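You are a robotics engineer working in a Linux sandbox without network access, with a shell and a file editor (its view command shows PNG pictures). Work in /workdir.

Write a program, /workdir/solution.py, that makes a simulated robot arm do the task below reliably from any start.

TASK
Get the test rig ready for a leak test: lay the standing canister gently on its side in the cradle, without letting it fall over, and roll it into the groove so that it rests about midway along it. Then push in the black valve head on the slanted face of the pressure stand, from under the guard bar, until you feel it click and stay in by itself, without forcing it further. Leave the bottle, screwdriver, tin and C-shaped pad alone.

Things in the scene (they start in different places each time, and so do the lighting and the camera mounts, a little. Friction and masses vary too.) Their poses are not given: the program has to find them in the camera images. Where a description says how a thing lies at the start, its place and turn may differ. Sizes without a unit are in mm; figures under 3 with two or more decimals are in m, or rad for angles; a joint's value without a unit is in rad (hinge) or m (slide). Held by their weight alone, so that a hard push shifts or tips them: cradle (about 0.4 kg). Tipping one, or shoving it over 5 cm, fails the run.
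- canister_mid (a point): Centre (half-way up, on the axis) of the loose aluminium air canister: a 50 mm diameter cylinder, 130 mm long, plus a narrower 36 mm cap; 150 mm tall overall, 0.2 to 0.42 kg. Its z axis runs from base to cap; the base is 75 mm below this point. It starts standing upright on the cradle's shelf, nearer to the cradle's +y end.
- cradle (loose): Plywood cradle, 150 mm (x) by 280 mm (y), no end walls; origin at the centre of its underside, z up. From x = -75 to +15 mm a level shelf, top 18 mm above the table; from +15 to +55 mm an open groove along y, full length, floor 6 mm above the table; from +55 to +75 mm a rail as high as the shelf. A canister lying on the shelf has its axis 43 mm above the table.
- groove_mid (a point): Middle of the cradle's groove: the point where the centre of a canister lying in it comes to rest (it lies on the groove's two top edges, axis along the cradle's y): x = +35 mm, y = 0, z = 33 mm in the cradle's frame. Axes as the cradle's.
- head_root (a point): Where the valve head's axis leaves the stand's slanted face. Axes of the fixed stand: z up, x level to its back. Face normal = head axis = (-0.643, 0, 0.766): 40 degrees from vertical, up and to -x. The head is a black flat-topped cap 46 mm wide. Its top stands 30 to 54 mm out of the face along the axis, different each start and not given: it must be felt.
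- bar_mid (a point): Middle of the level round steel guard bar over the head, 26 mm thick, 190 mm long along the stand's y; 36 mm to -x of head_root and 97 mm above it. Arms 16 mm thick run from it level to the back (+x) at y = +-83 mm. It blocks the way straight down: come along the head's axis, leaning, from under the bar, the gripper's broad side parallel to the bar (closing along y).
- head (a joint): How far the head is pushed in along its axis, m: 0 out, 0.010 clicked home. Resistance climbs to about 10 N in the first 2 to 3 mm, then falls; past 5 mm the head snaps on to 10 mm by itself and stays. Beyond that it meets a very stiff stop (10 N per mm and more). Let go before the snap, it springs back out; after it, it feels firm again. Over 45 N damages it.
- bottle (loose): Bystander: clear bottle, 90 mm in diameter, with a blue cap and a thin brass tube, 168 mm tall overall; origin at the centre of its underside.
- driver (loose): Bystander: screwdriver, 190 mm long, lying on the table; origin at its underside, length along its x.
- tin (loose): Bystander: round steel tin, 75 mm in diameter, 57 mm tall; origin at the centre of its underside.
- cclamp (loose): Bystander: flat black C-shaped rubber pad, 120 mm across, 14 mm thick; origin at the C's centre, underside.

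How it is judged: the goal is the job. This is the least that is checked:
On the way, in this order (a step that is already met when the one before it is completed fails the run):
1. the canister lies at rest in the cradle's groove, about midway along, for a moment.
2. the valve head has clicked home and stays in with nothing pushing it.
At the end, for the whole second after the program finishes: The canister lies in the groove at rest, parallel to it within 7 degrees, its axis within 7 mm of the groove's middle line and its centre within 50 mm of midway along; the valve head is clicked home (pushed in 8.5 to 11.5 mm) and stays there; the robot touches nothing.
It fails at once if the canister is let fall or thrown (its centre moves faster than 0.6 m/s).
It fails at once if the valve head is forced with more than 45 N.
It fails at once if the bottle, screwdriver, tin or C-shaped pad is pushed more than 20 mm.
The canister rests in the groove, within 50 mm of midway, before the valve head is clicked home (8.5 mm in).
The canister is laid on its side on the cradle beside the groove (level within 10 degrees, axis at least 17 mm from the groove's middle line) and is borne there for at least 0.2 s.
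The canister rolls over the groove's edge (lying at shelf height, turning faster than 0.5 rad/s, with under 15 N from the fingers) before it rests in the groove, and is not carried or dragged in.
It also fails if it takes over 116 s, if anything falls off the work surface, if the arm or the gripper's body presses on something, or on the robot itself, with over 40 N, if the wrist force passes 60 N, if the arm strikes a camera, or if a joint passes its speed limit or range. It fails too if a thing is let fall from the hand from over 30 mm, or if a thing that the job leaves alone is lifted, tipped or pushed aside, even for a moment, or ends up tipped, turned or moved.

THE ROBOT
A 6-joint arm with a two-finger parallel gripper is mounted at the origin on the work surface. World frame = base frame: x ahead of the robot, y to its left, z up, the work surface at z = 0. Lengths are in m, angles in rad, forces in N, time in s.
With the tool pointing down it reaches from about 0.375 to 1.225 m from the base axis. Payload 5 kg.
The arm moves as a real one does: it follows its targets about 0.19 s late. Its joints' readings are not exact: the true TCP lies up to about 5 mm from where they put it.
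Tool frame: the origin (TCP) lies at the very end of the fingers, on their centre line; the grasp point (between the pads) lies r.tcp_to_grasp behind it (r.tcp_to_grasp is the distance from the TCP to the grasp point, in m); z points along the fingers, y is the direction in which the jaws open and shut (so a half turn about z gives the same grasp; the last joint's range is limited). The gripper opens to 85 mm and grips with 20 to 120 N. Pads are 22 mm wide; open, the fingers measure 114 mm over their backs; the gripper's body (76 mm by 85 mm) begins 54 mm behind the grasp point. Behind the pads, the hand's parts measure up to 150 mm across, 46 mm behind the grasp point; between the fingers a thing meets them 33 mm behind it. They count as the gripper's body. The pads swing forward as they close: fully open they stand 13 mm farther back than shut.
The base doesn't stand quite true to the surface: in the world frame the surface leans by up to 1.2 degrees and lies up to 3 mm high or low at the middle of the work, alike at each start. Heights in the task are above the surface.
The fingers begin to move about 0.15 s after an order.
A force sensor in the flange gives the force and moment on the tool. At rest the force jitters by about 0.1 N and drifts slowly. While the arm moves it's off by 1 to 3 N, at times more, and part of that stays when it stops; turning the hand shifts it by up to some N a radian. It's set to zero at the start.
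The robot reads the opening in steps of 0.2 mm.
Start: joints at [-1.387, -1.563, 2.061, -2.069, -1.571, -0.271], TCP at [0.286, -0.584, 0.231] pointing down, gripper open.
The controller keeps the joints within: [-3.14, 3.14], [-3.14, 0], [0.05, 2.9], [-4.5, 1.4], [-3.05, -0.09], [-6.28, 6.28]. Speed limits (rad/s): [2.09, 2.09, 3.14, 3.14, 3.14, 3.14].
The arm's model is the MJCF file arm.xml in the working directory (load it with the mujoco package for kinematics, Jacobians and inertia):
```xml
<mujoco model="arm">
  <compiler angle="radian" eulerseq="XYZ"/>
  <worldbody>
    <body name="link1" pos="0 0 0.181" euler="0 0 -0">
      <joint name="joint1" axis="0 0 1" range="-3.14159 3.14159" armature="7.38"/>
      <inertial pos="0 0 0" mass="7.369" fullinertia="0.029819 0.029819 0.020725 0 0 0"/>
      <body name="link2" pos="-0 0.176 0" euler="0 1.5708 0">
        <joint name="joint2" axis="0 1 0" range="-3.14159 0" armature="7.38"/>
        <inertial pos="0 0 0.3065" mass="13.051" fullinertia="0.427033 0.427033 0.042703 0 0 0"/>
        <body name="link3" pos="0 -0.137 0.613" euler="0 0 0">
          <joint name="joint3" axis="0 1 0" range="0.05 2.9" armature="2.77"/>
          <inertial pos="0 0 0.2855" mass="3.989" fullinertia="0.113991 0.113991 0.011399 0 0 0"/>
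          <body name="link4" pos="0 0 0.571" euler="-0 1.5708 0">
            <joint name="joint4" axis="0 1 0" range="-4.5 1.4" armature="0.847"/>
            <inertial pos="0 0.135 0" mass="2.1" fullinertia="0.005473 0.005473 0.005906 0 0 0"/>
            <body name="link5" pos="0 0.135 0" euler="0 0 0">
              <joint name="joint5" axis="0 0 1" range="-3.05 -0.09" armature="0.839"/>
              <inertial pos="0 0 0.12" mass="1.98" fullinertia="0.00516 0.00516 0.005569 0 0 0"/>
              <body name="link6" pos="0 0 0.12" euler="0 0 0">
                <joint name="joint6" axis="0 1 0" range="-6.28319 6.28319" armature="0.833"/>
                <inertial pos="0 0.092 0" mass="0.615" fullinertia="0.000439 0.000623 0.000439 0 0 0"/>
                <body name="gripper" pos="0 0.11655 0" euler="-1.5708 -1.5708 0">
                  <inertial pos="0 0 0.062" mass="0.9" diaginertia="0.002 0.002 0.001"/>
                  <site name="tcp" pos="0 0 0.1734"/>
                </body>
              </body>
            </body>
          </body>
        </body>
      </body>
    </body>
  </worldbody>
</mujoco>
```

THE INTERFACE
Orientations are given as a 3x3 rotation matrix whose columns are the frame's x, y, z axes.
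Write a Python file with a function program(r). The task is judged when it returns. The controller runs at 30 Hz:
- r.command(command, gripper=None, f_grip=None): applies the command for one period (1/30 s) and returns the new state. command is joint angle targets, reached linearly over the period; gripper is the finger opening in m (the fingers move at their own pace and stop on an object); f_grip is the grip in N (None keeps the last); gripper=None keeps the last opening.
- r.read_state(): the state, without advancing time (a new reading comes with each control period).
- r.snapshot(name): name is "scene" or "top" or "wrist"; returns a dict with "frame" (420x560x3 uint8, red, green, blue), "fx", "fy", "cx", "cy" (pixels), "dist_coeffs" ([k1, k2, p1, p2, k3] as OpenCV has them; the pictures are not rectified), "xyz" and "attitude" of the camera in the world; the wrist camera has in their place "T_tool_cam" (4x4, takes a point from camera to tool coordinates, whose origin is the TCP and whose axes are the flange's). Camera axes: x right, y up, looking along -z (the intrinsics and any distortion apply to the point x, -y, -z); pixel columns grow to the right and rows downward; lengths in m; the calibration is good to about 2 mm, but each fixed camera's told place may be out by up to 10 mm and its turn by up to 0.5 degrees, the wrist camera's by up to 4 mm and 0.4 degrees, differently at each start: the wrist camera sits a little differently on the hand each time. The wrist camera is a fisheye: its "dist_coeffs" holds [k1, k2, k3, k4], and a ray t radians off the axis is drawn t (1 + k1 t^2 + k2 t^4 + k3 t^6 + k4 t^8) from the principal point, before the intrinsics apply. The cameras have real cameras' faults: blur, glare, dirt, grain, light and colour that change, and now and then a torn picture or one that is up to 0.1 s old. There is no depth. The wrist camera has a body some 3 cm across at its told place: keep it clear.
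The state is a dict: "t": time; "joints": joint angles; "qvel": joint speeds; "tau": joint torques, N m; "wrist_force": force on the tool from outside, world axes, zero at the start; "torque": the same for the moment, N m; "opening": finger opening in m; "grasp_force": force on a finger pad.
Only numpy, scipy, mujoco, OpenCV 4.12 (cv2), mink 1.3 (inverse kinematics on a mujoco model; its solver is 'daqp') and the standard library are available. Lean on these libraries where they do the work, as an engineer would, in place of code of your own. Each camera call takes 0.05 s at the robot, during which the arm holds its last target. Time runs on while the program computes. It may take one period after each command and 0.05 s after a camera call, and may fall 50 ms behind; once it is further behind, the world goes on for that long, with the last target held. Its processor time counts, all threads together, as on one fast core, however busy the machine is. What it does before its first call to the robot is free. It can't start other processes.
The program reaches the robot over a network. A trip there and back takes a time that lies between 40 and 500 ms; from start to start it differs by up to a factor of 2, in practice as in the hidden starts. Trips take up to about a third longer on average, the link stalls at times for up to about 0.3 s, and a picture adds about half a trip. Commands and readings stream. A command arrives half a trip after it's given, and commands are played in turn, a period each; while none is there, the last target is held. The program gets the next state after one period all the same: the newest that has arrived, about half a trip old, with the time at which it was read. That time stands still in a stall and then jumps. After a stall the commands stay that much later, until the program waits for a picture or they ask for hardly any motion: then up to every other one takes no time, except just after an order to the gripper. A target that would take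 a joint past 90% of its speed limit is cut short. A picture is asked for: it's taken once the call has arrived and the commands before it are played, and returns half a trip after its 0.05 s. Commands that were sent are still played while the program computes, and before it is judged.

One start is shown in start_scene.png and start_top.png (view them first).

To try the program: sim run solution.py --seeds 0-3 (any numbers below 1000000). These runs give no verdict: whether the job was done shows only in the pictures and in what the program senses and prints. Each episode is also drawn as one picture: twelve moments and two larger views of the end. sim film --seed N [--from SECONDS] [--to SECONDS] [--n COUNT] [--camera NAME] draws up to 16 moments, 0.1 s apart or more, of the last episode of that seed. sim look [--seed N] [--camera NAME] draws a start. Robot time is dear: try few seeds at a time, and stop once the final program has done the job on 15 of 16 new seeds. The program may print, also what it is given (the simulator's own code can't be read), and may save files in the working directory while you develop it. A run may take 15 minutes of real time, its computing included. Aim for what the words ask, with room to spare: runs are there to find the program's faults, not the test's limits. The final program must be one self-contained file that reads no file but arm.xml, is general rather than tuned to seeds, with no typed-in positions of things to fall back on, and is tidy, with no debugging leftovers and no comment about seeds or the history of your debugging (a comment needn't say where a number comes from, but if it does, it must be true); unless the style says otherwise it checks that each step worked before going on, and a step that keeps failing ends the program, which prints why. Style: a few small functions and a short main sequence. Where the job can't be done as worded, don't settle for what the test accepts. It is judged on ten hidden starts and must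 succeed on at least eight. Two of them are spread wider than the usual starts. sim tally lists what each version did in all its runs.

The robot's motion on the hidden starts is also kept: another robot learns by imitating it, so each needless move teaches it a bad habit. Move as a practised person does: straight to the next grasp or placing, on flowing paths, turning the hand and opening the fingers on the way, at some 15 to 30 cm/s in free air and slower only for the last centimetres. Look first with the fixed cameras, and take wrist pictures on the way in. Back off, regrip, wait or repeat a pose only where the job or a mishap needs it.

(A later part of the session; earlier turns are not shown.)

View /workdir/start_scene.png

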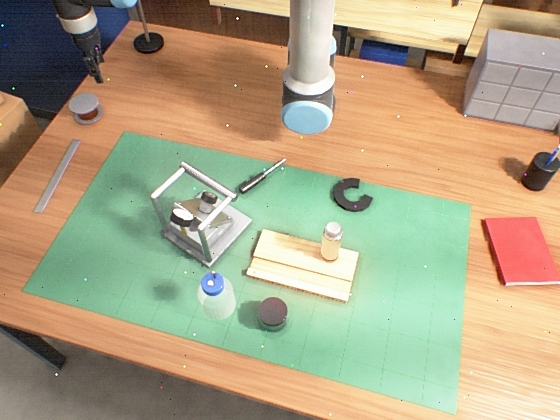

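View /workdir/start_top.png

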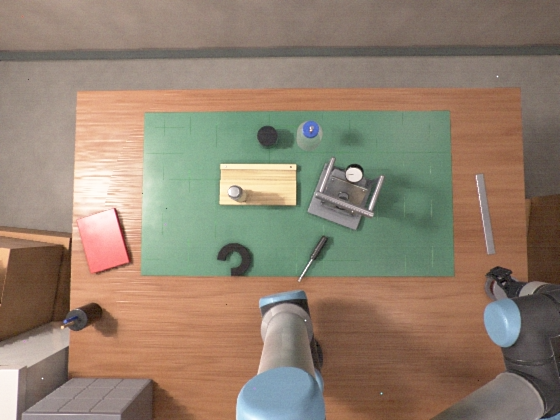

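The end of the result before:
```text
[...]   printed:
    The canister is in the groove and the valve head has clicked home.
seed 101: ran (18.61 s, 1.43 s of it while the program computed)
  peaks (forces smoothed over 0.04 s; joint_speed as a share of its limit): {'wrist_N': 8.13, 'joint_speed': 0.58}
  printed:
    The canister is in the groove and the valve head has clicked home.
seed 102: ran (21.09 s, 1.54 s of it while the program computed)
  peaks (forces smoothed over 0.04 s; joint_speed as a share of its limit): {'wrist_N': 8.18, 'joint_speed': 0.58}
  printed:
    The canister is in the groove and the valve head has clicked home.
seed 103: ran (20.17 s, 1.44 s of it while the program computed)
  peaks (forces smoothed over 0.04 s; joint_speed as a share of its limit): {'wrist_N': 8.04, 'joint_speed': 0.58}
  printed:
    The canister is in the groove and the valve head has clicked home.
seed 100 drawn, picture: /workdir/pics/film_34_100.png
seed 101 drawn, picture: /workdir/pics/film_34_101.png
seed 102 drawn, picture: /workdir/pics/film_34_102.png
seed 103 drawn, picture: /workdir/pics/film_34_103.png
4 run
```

```bash
cd /workdir; cat > dev/ends.py <<'E'
import sys,glob,cv2,numpy as np
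ims=[]
for s in sys.argv[1:]:
    im=cv2.imread(sorted(glob.glob(f'pics/film_*_{s}.png'))[-1])
    a=cv2.resize(im[790:1020,730:1100],None,fx=1.5,fy=1.5); b=cv2.resize(im[40:190,30:260],(400,345))
    c=np.hstack([cv2.resize(im[490:640,930:1160],(400,345)),a]); ims.append(np.hstack([b,c]))
cv2.imwrite('/tmp/z.png',np.vstack(ims))
E
python dev/ends.py 100 101 102 103; sim film --seed 101 --from 8.2 --to 11.2 --n 16 --camera scene
```

View /tmp/z.png

```text
picture: /workdir/pics/part_1_101.png
```

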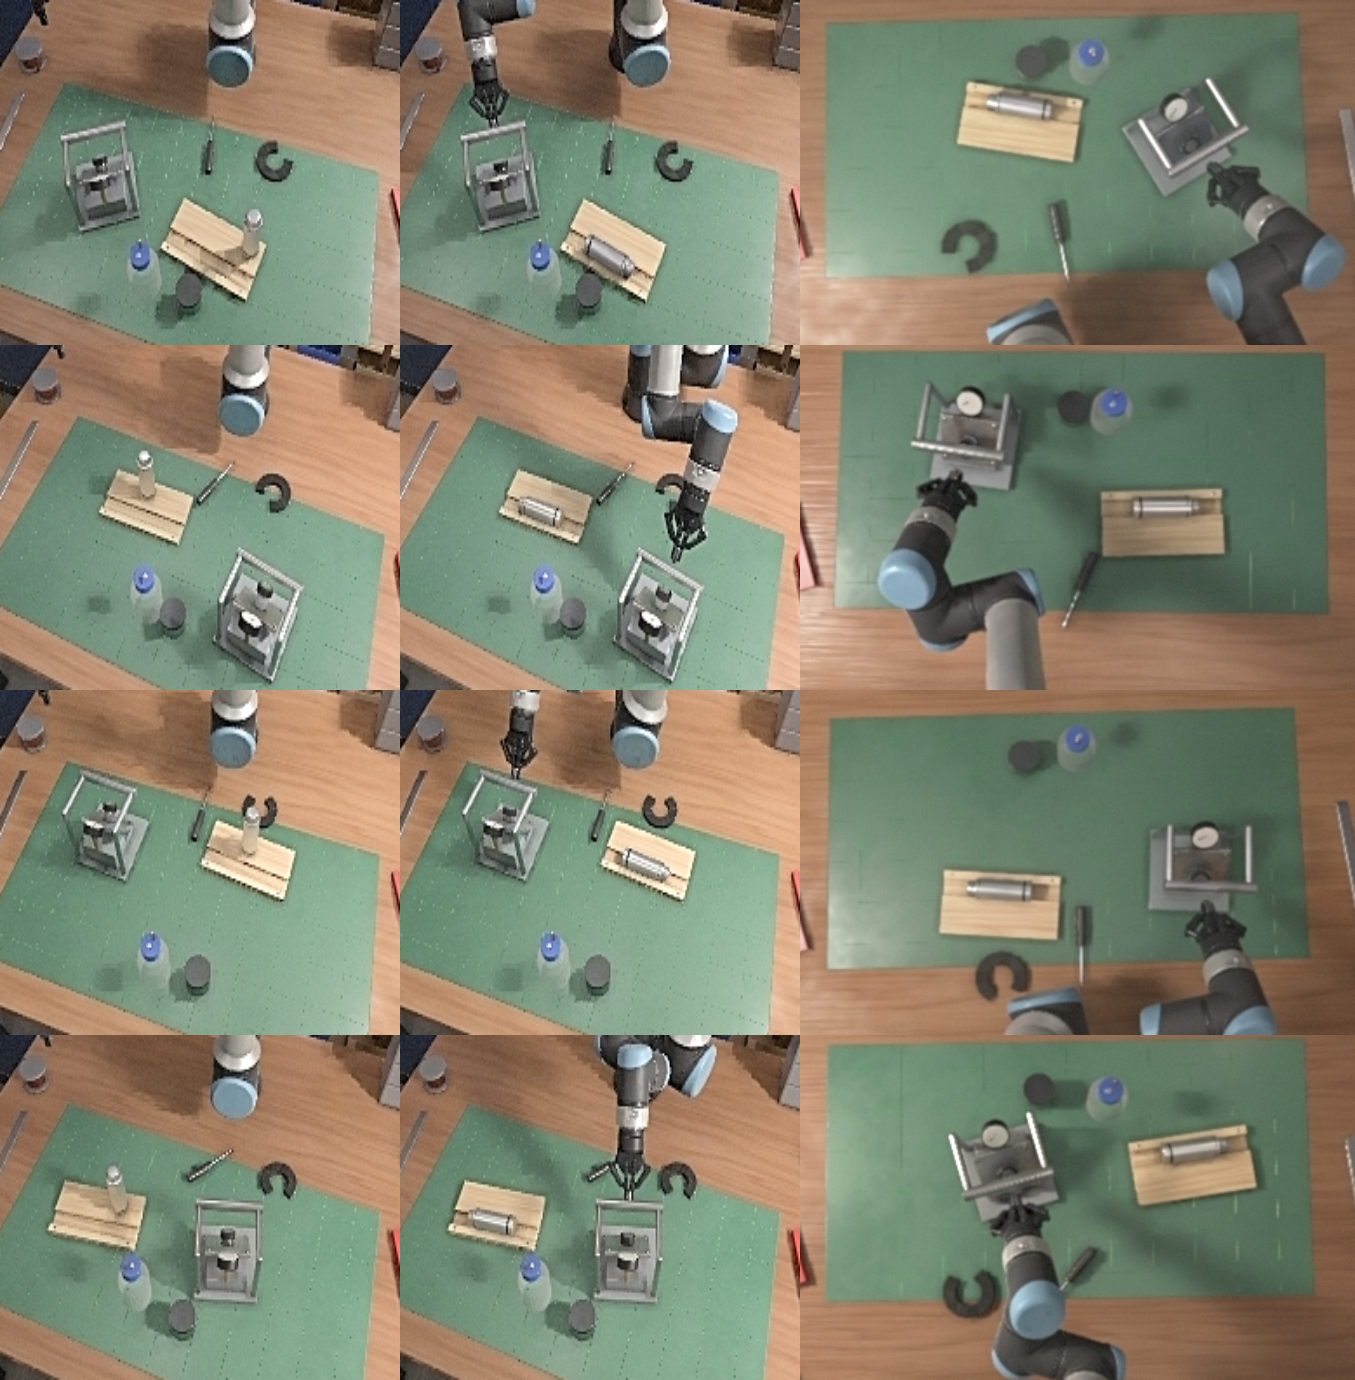

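View /workdir/pics/part_1_101.png

```bash
cd /workdir; sim run solution.py --seeds 104-109 | grep -v -e drawn -e printed; python dev/ends.py 104 105 106 107 108 109
```

View /tmp/z.png

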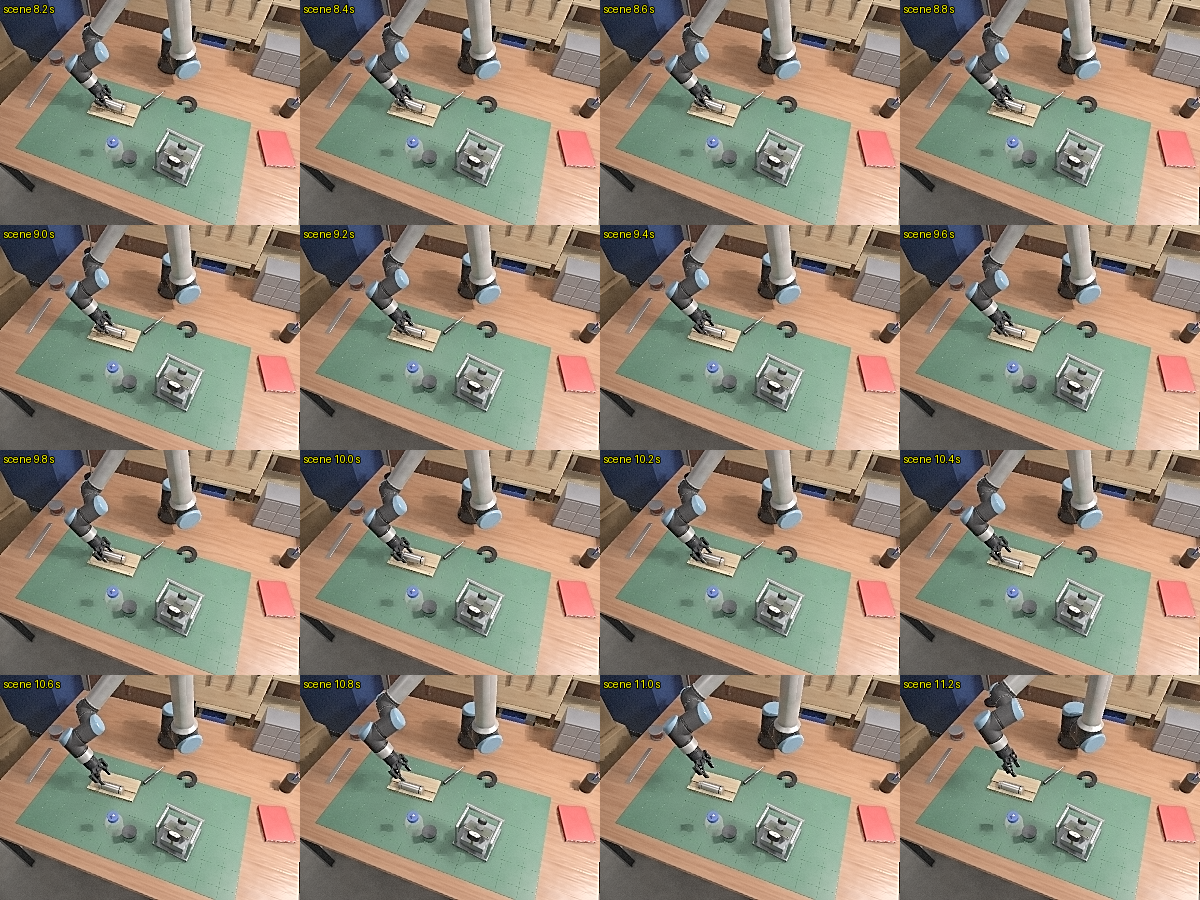

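```text
seed 104: ran (19.97 s, 1.44 s of it while the program computed)
  peaks (forces smoothed over 0.04 s; joint_speed as a share of its limit): {'wrist_N': 8.07, 'joint_speed': 0.58}
    The canister is in the groove and the valve head has clicked home.
seed 105: ran (22.75 s, 1.47 s of it while the program computed)
  peaks (forces smoothed over 0.04 s; joint_speed as a share of its limit): {'wrist_N': 8.05, 'joint_speed': 0.58}
    The canister is in the groove and the valve head has clicked home.
seed 106: ran (20.92 s, 1.36 s of it while the program computed)
  peaks (forces smoothed over 0.04 s; joint_speed as a share of its limit): {'wrist_N': 8.13, 'joint_speed': 0.58}
    The canister is in the groove and the valve head has clicked home.
seed 107: ran (22.52 s, 1.48 s of it while the program computed)
  peaks (forces smoothed over 0.04 s; joint_speed as a share of its limit): {'wrist_N': 8.43, 'joint_speed': 0.58}
    The canister is in the groove and the valve head has clicked home.
seed 108: ran (21.88 s, 1.44 s of it while the program computed)
  peaks (forces smoothed over 0.04 s; joint_speed as a share of its limit): {'wrist_N': 8.12, 'joint_speed': 0.58}
    The canister is in the groove and the valve head has clicked home.
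seed 109: ran (20.41 s, 1.41 s of it while the program computed)
  peaks (forces smoothed over 0.04 s; joint_speed as a share of its limit): {'wrist_N': 8.02, 'joint_speed': 0.57}
    The canister is in the groove and the valve head has clicked home.
6 run
```

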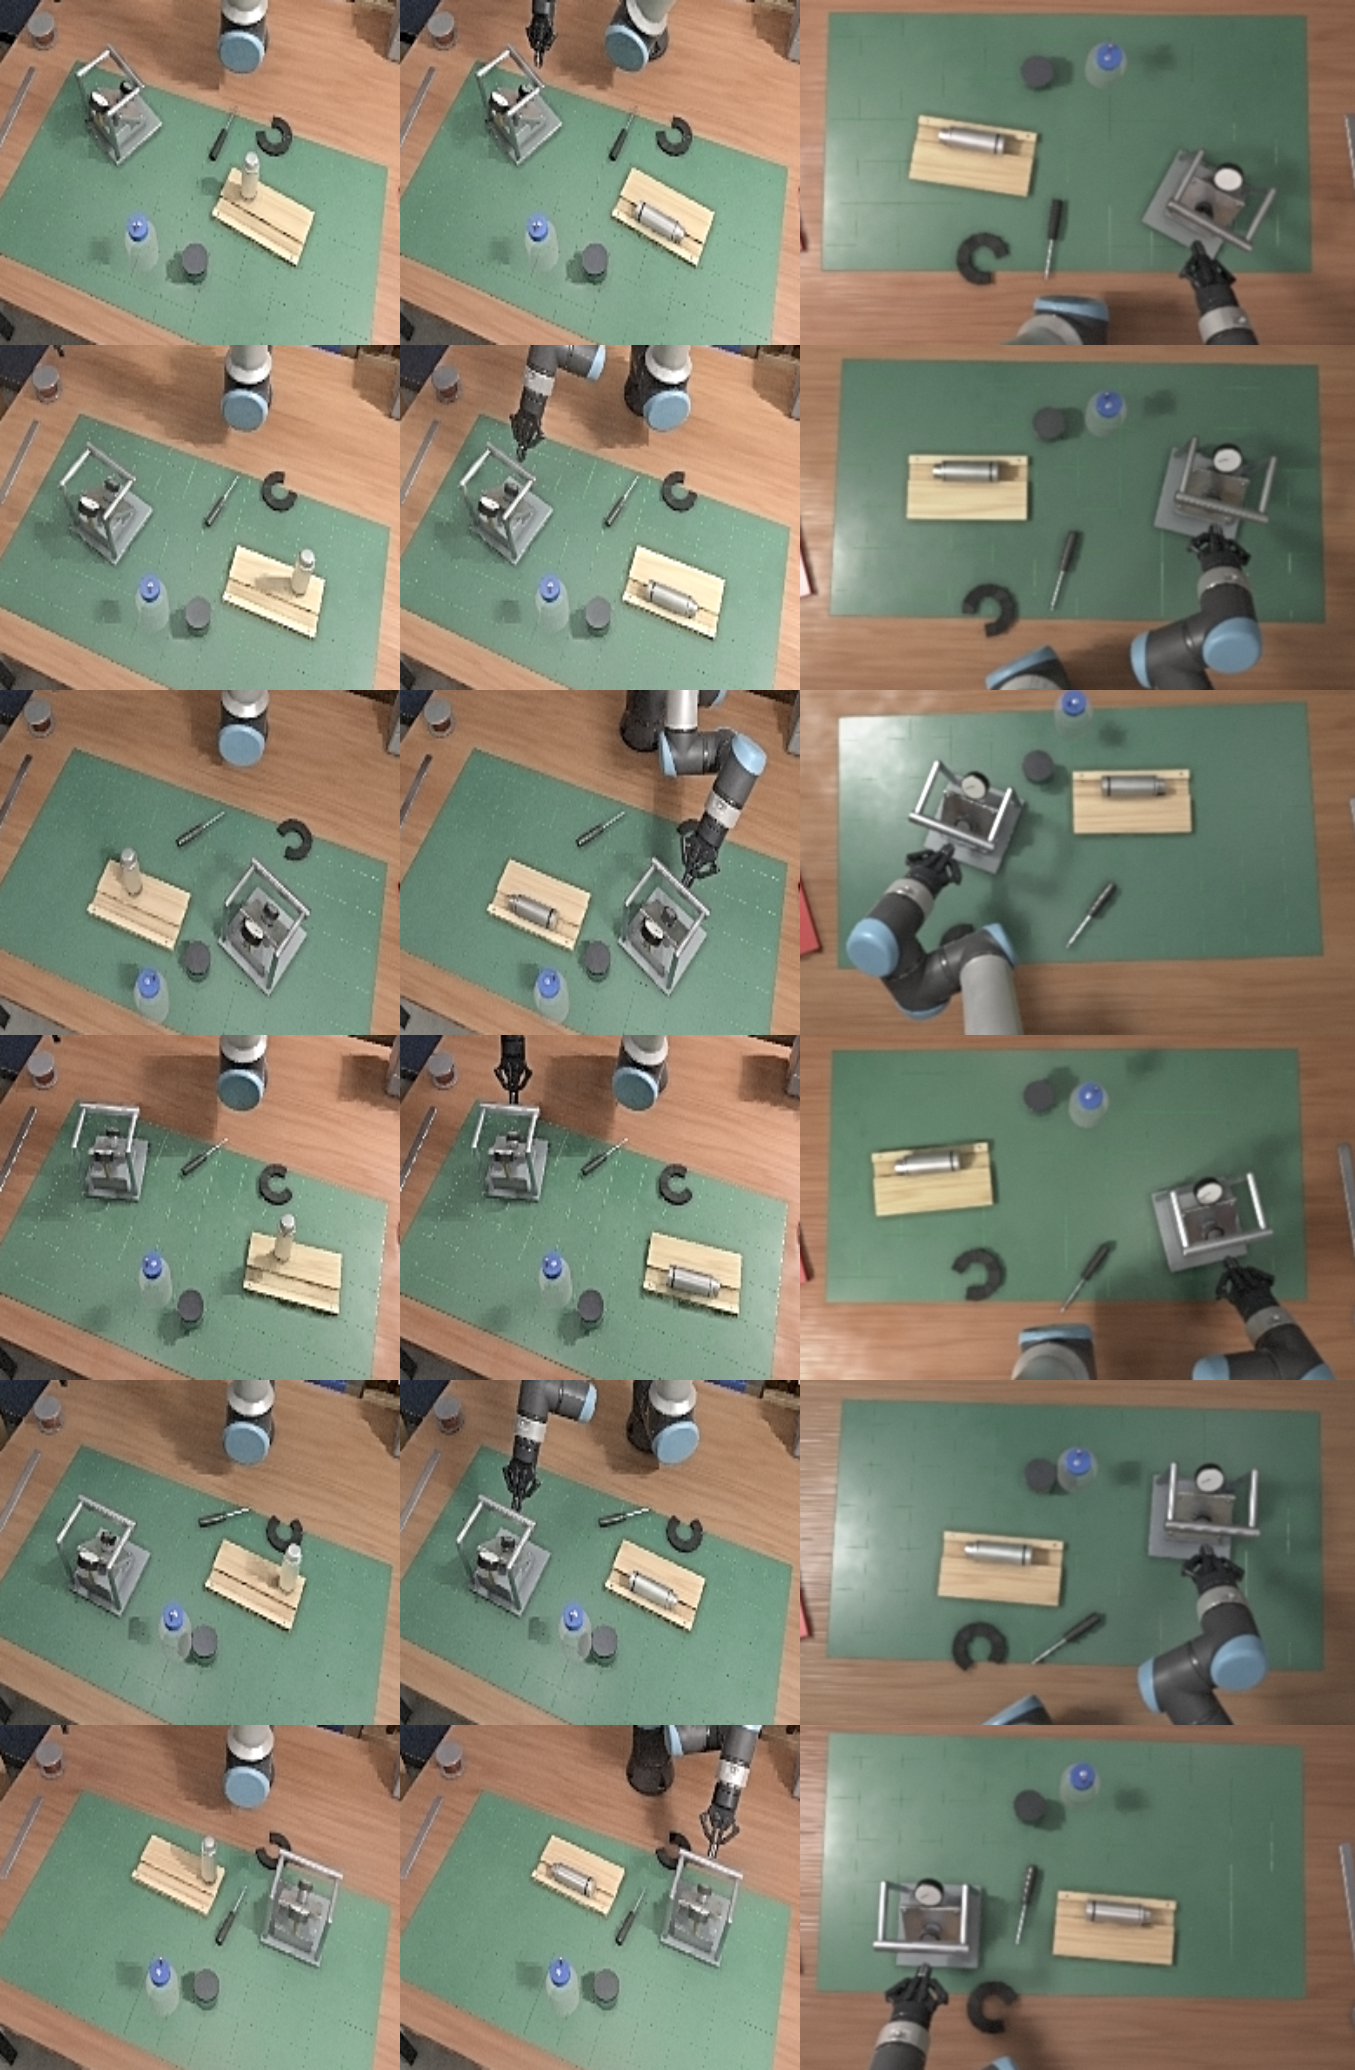

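```bash
cd /workdir; sim run solution.py --seeds 110-115 | grep -v -e drawn -e printed; python dev/ends.py 110 111 112 113 114 115; sim film --seed 105 --from 0 --to 22.7 --n 2 --camera scene; sim tally | tail -8
```

View /tmp/z.png

```text
seed 110: ran (20.63 s, 2.64 s of it while the program computed)
  peaks (forces smoothed over 0.04 s; joint_speed as a share of its limit): {'wrist_N': 8.07, 'joint_speed': 0.58}
    The canister is in the groove and the valve head has clicked home.
seed 111: ran (20.99 s, 1.49 s of it while the program computed)
  peaks (forces smoothed over 0.04 s; joint_speed as a share of its limit): {'wrist_N': 8.13, 'joint_speed': 0.58}
    The canister is in the groove and the valve head has clicked home.
seed 112: ran (21.08 s, 1.49 s of it while the program computed)
  peaks (forces smoothed over 0.04 s; joint_speed as a share of its limit): {'wrist_N': 8.15, 'joint_speed': 0.58}
    The canister is in the groove and the valve head has clicked home.
seed 113: ran (21.07 s, 1.44 s of it while the program computed)
  peaks (forces smoothed over 0.04 s; joint_speed as a share of its limit): {'wrist_N': 7.98, 'joint_speed': 0.58}
    The canister is in the groove and the valve head has clicked home.
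seed 114: ran (18.83 s, 1.38 s of it while the program computed)
  peaks (forces smoothed over 0.04 s; joint_speed as a share of its limit): {'wrist_N': 8.15, 'joint_speed': 0.58}
    The canister is in the groove and the valve head has clicked home.
seed 115: ran (20.75 s, 1.63 s of it while the program computed)
  peaks (forces smoothed over 0.04 s; joint_speed as a share of its limit): {'wrist_N': 8.04, 'joint_speed': 0.58}
    The canister is in the groove and the valve head has clicked home.
6 run
picture: /workdir/pics/part_2_105.png
version 1, dev/grab.py: 18 runs, on seeds 0-17; peak wrist force 0 N, highest fall 0 mm, largest shift of a thing to be left alone 0 mm
version 2, dev/look17.py: 1 runs, on seeds 17; peak wrist force 1 N, highest fall 0 mm, largest shift of a thing to be left alone 0 mm
version 3, dev/rec.py: 1 runs, on seeds 17; peak wrist force 42 N, highest fall 1 mm, largest shift of a thing to be left alone 0 mm
version 4, dev/rec.py: 1 runs, on seeds 1; peak wrist force 8 N, highest fall 1 mm, largest shift of a thing to be left alone 0 mm
version 5, dev/rec.py: 4 runs, on seeds 6-8,11; peak wrist force 56 N, highest fall 2 mm, largest shift of a thing to be left alone 0 mm
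version 6, dev/rec.py: 4 runs, on seeds 5-6,8-9; peak wrist force 37 N, highest fall 2 mm, largest shift of a thing to be left alone 0 mm
version 7, dev/sab.py: 1 runs, on seeds 3; peak wrist force 8 N, highest fall 1 mm, largest shift of a thing to be left alone 0 mm
version 8, solution.py as it stands: 16 runs, on seeds 100-115; peak wrist force 8 N, highest fall 2 mm, largest shift of a thing to be left alone 0 mm
```

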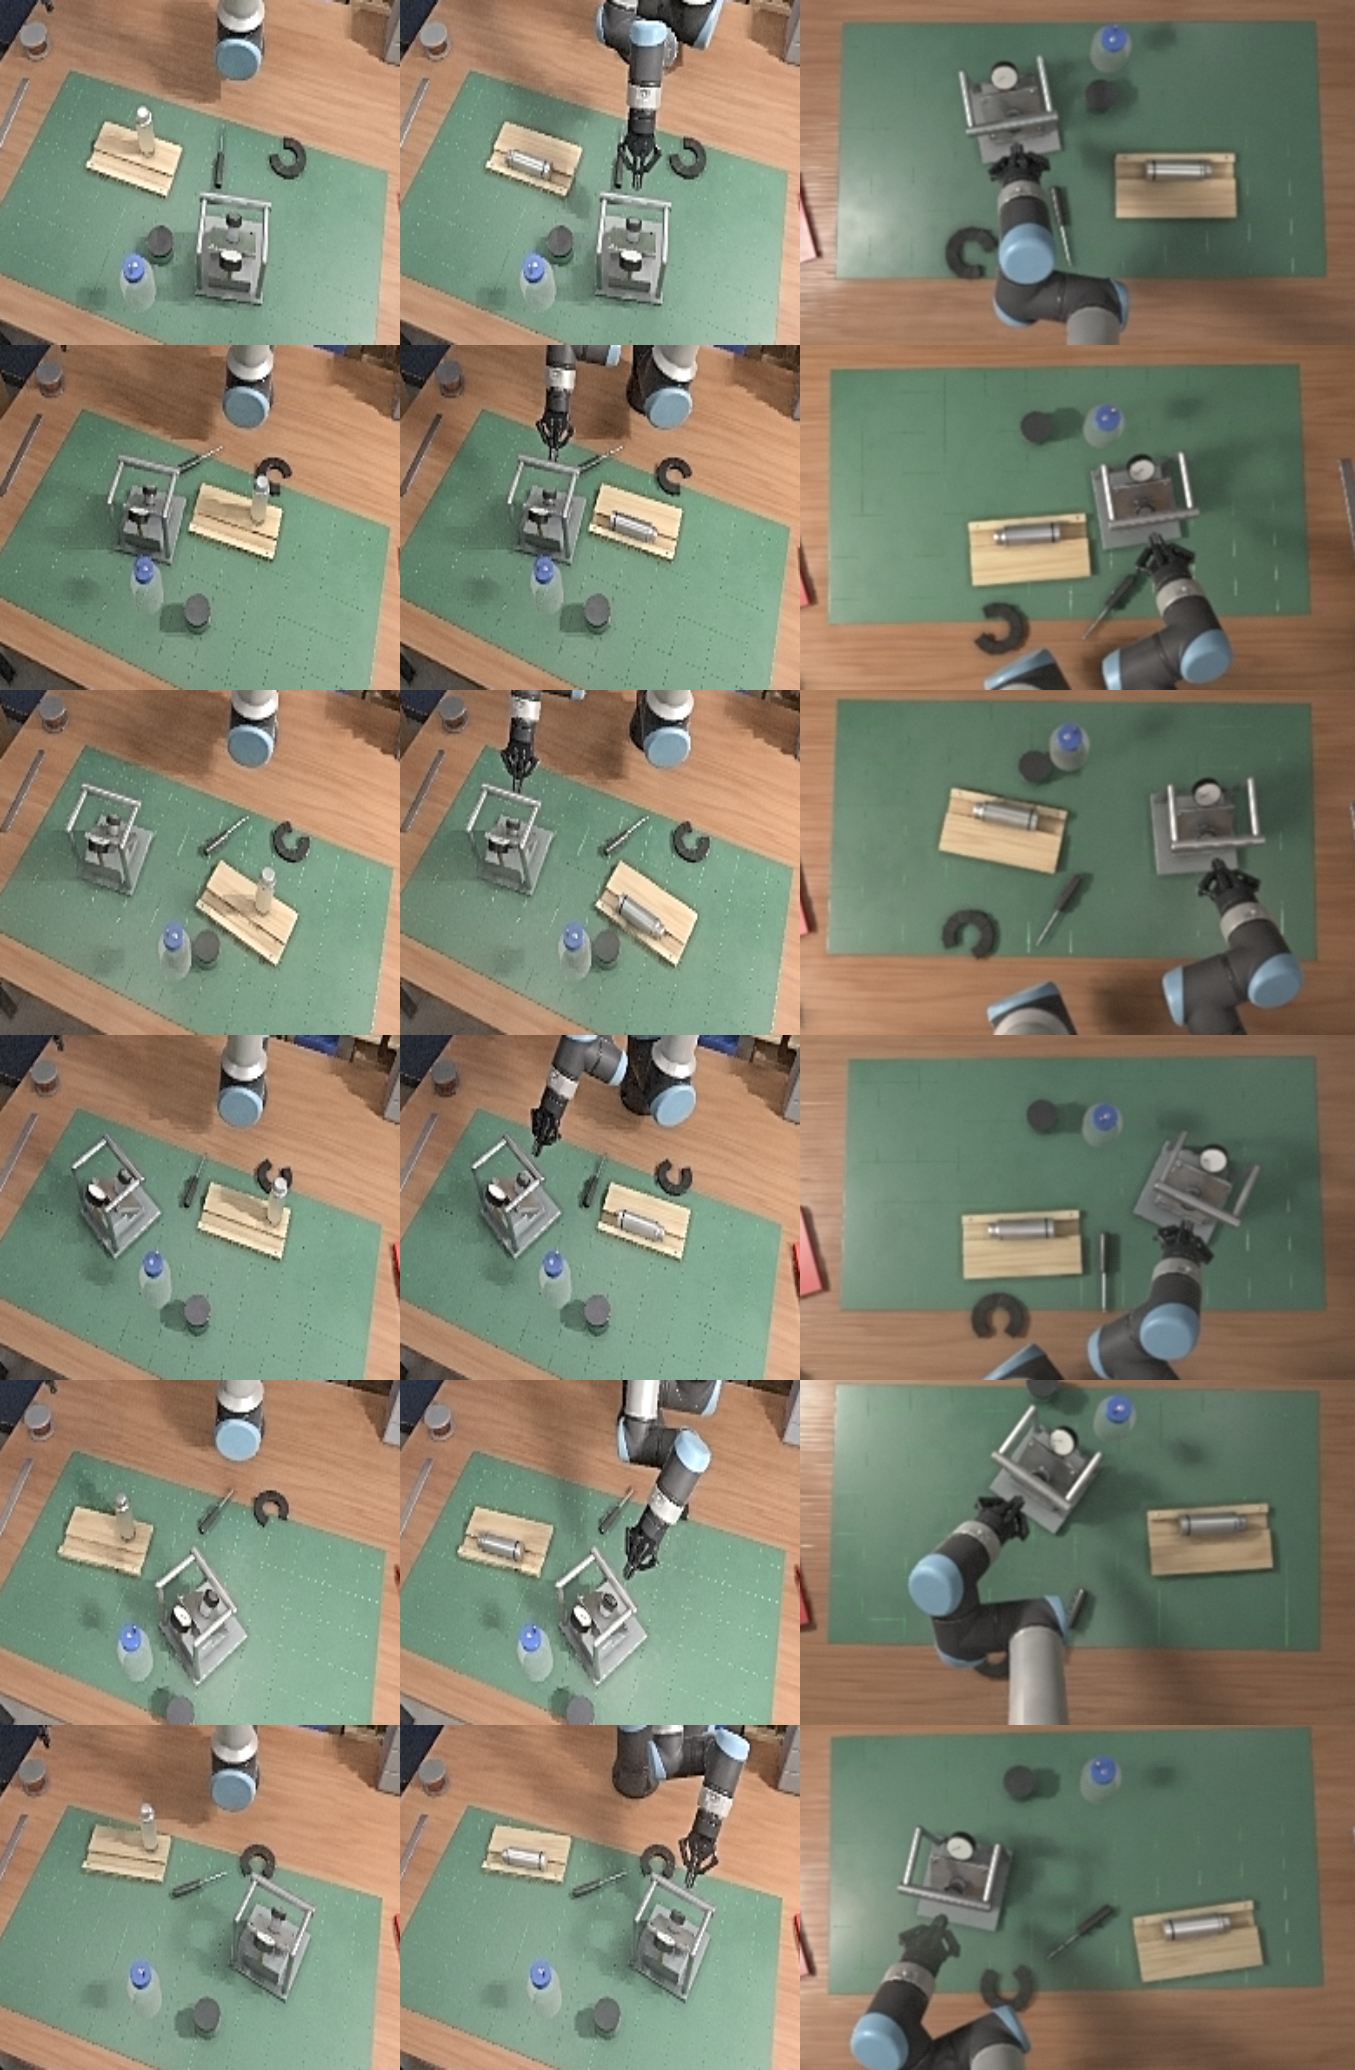

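```bash
cd /workdir; python - <<'E'
import cv2,glob,numpy as np
rows=[]
for s,(x,y) in {105:(96,103),110:(164,135),114:(151,138),109:(203,112)}.items():
    im=cv2.imread(sorted(glob.glob(f'pics/film_*_{s}.png'))[-1])
    rows.append(np.vstack([cv2.resize(im[oy+y-14:oy+y+14,ox+x-16:ox+x+16],None,fx=12,fy=12,interpolation=cv2.INTER_CUBIC) for ox,oy in((0,0),(900,450))]))
cv2.imwrite('/tmp/z.png',np.hstack(rows))
E
grep -n "print\|seed" solution.py; wc -l solution.py; rm -rf __pycache__
```

View /tmp/z.png

```text
540:        print("The canister is in the groove and the valve head has clicked home.")
542:        print("Stopped:", failure)
542 solution.py
```

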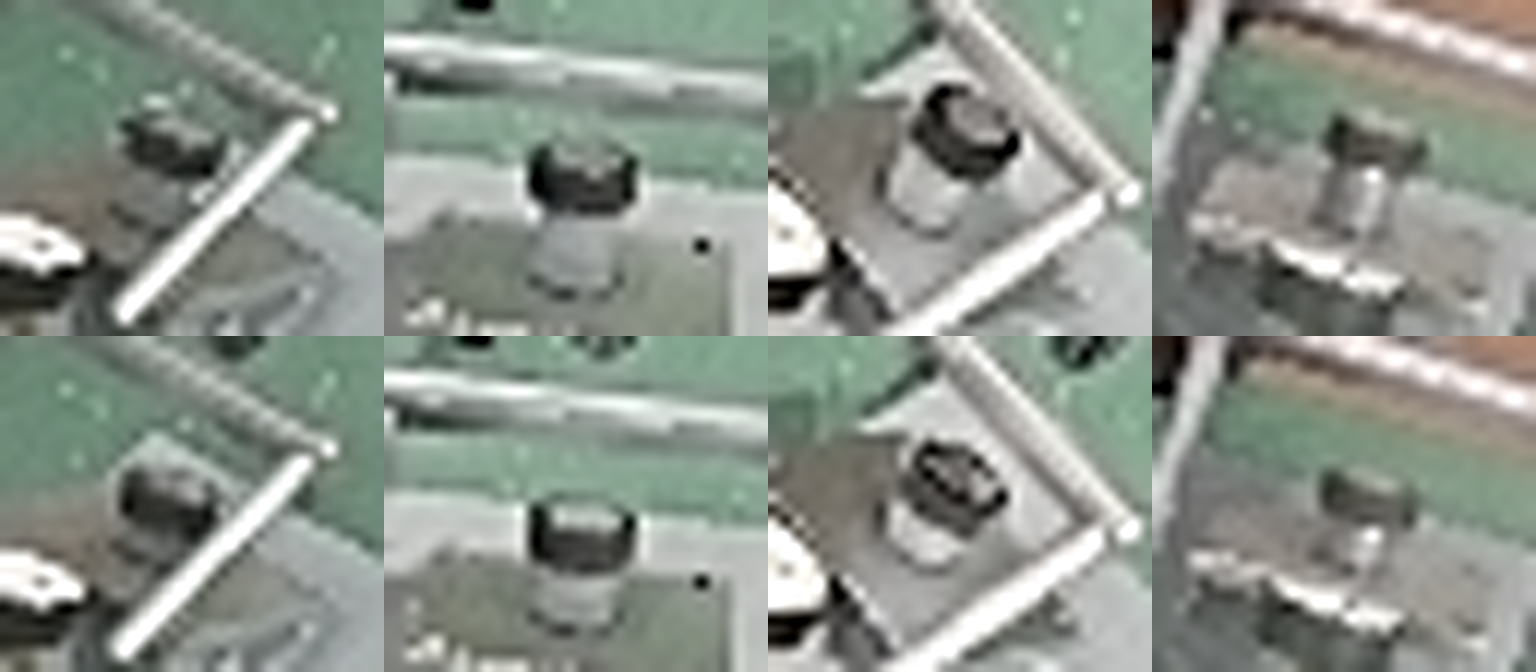

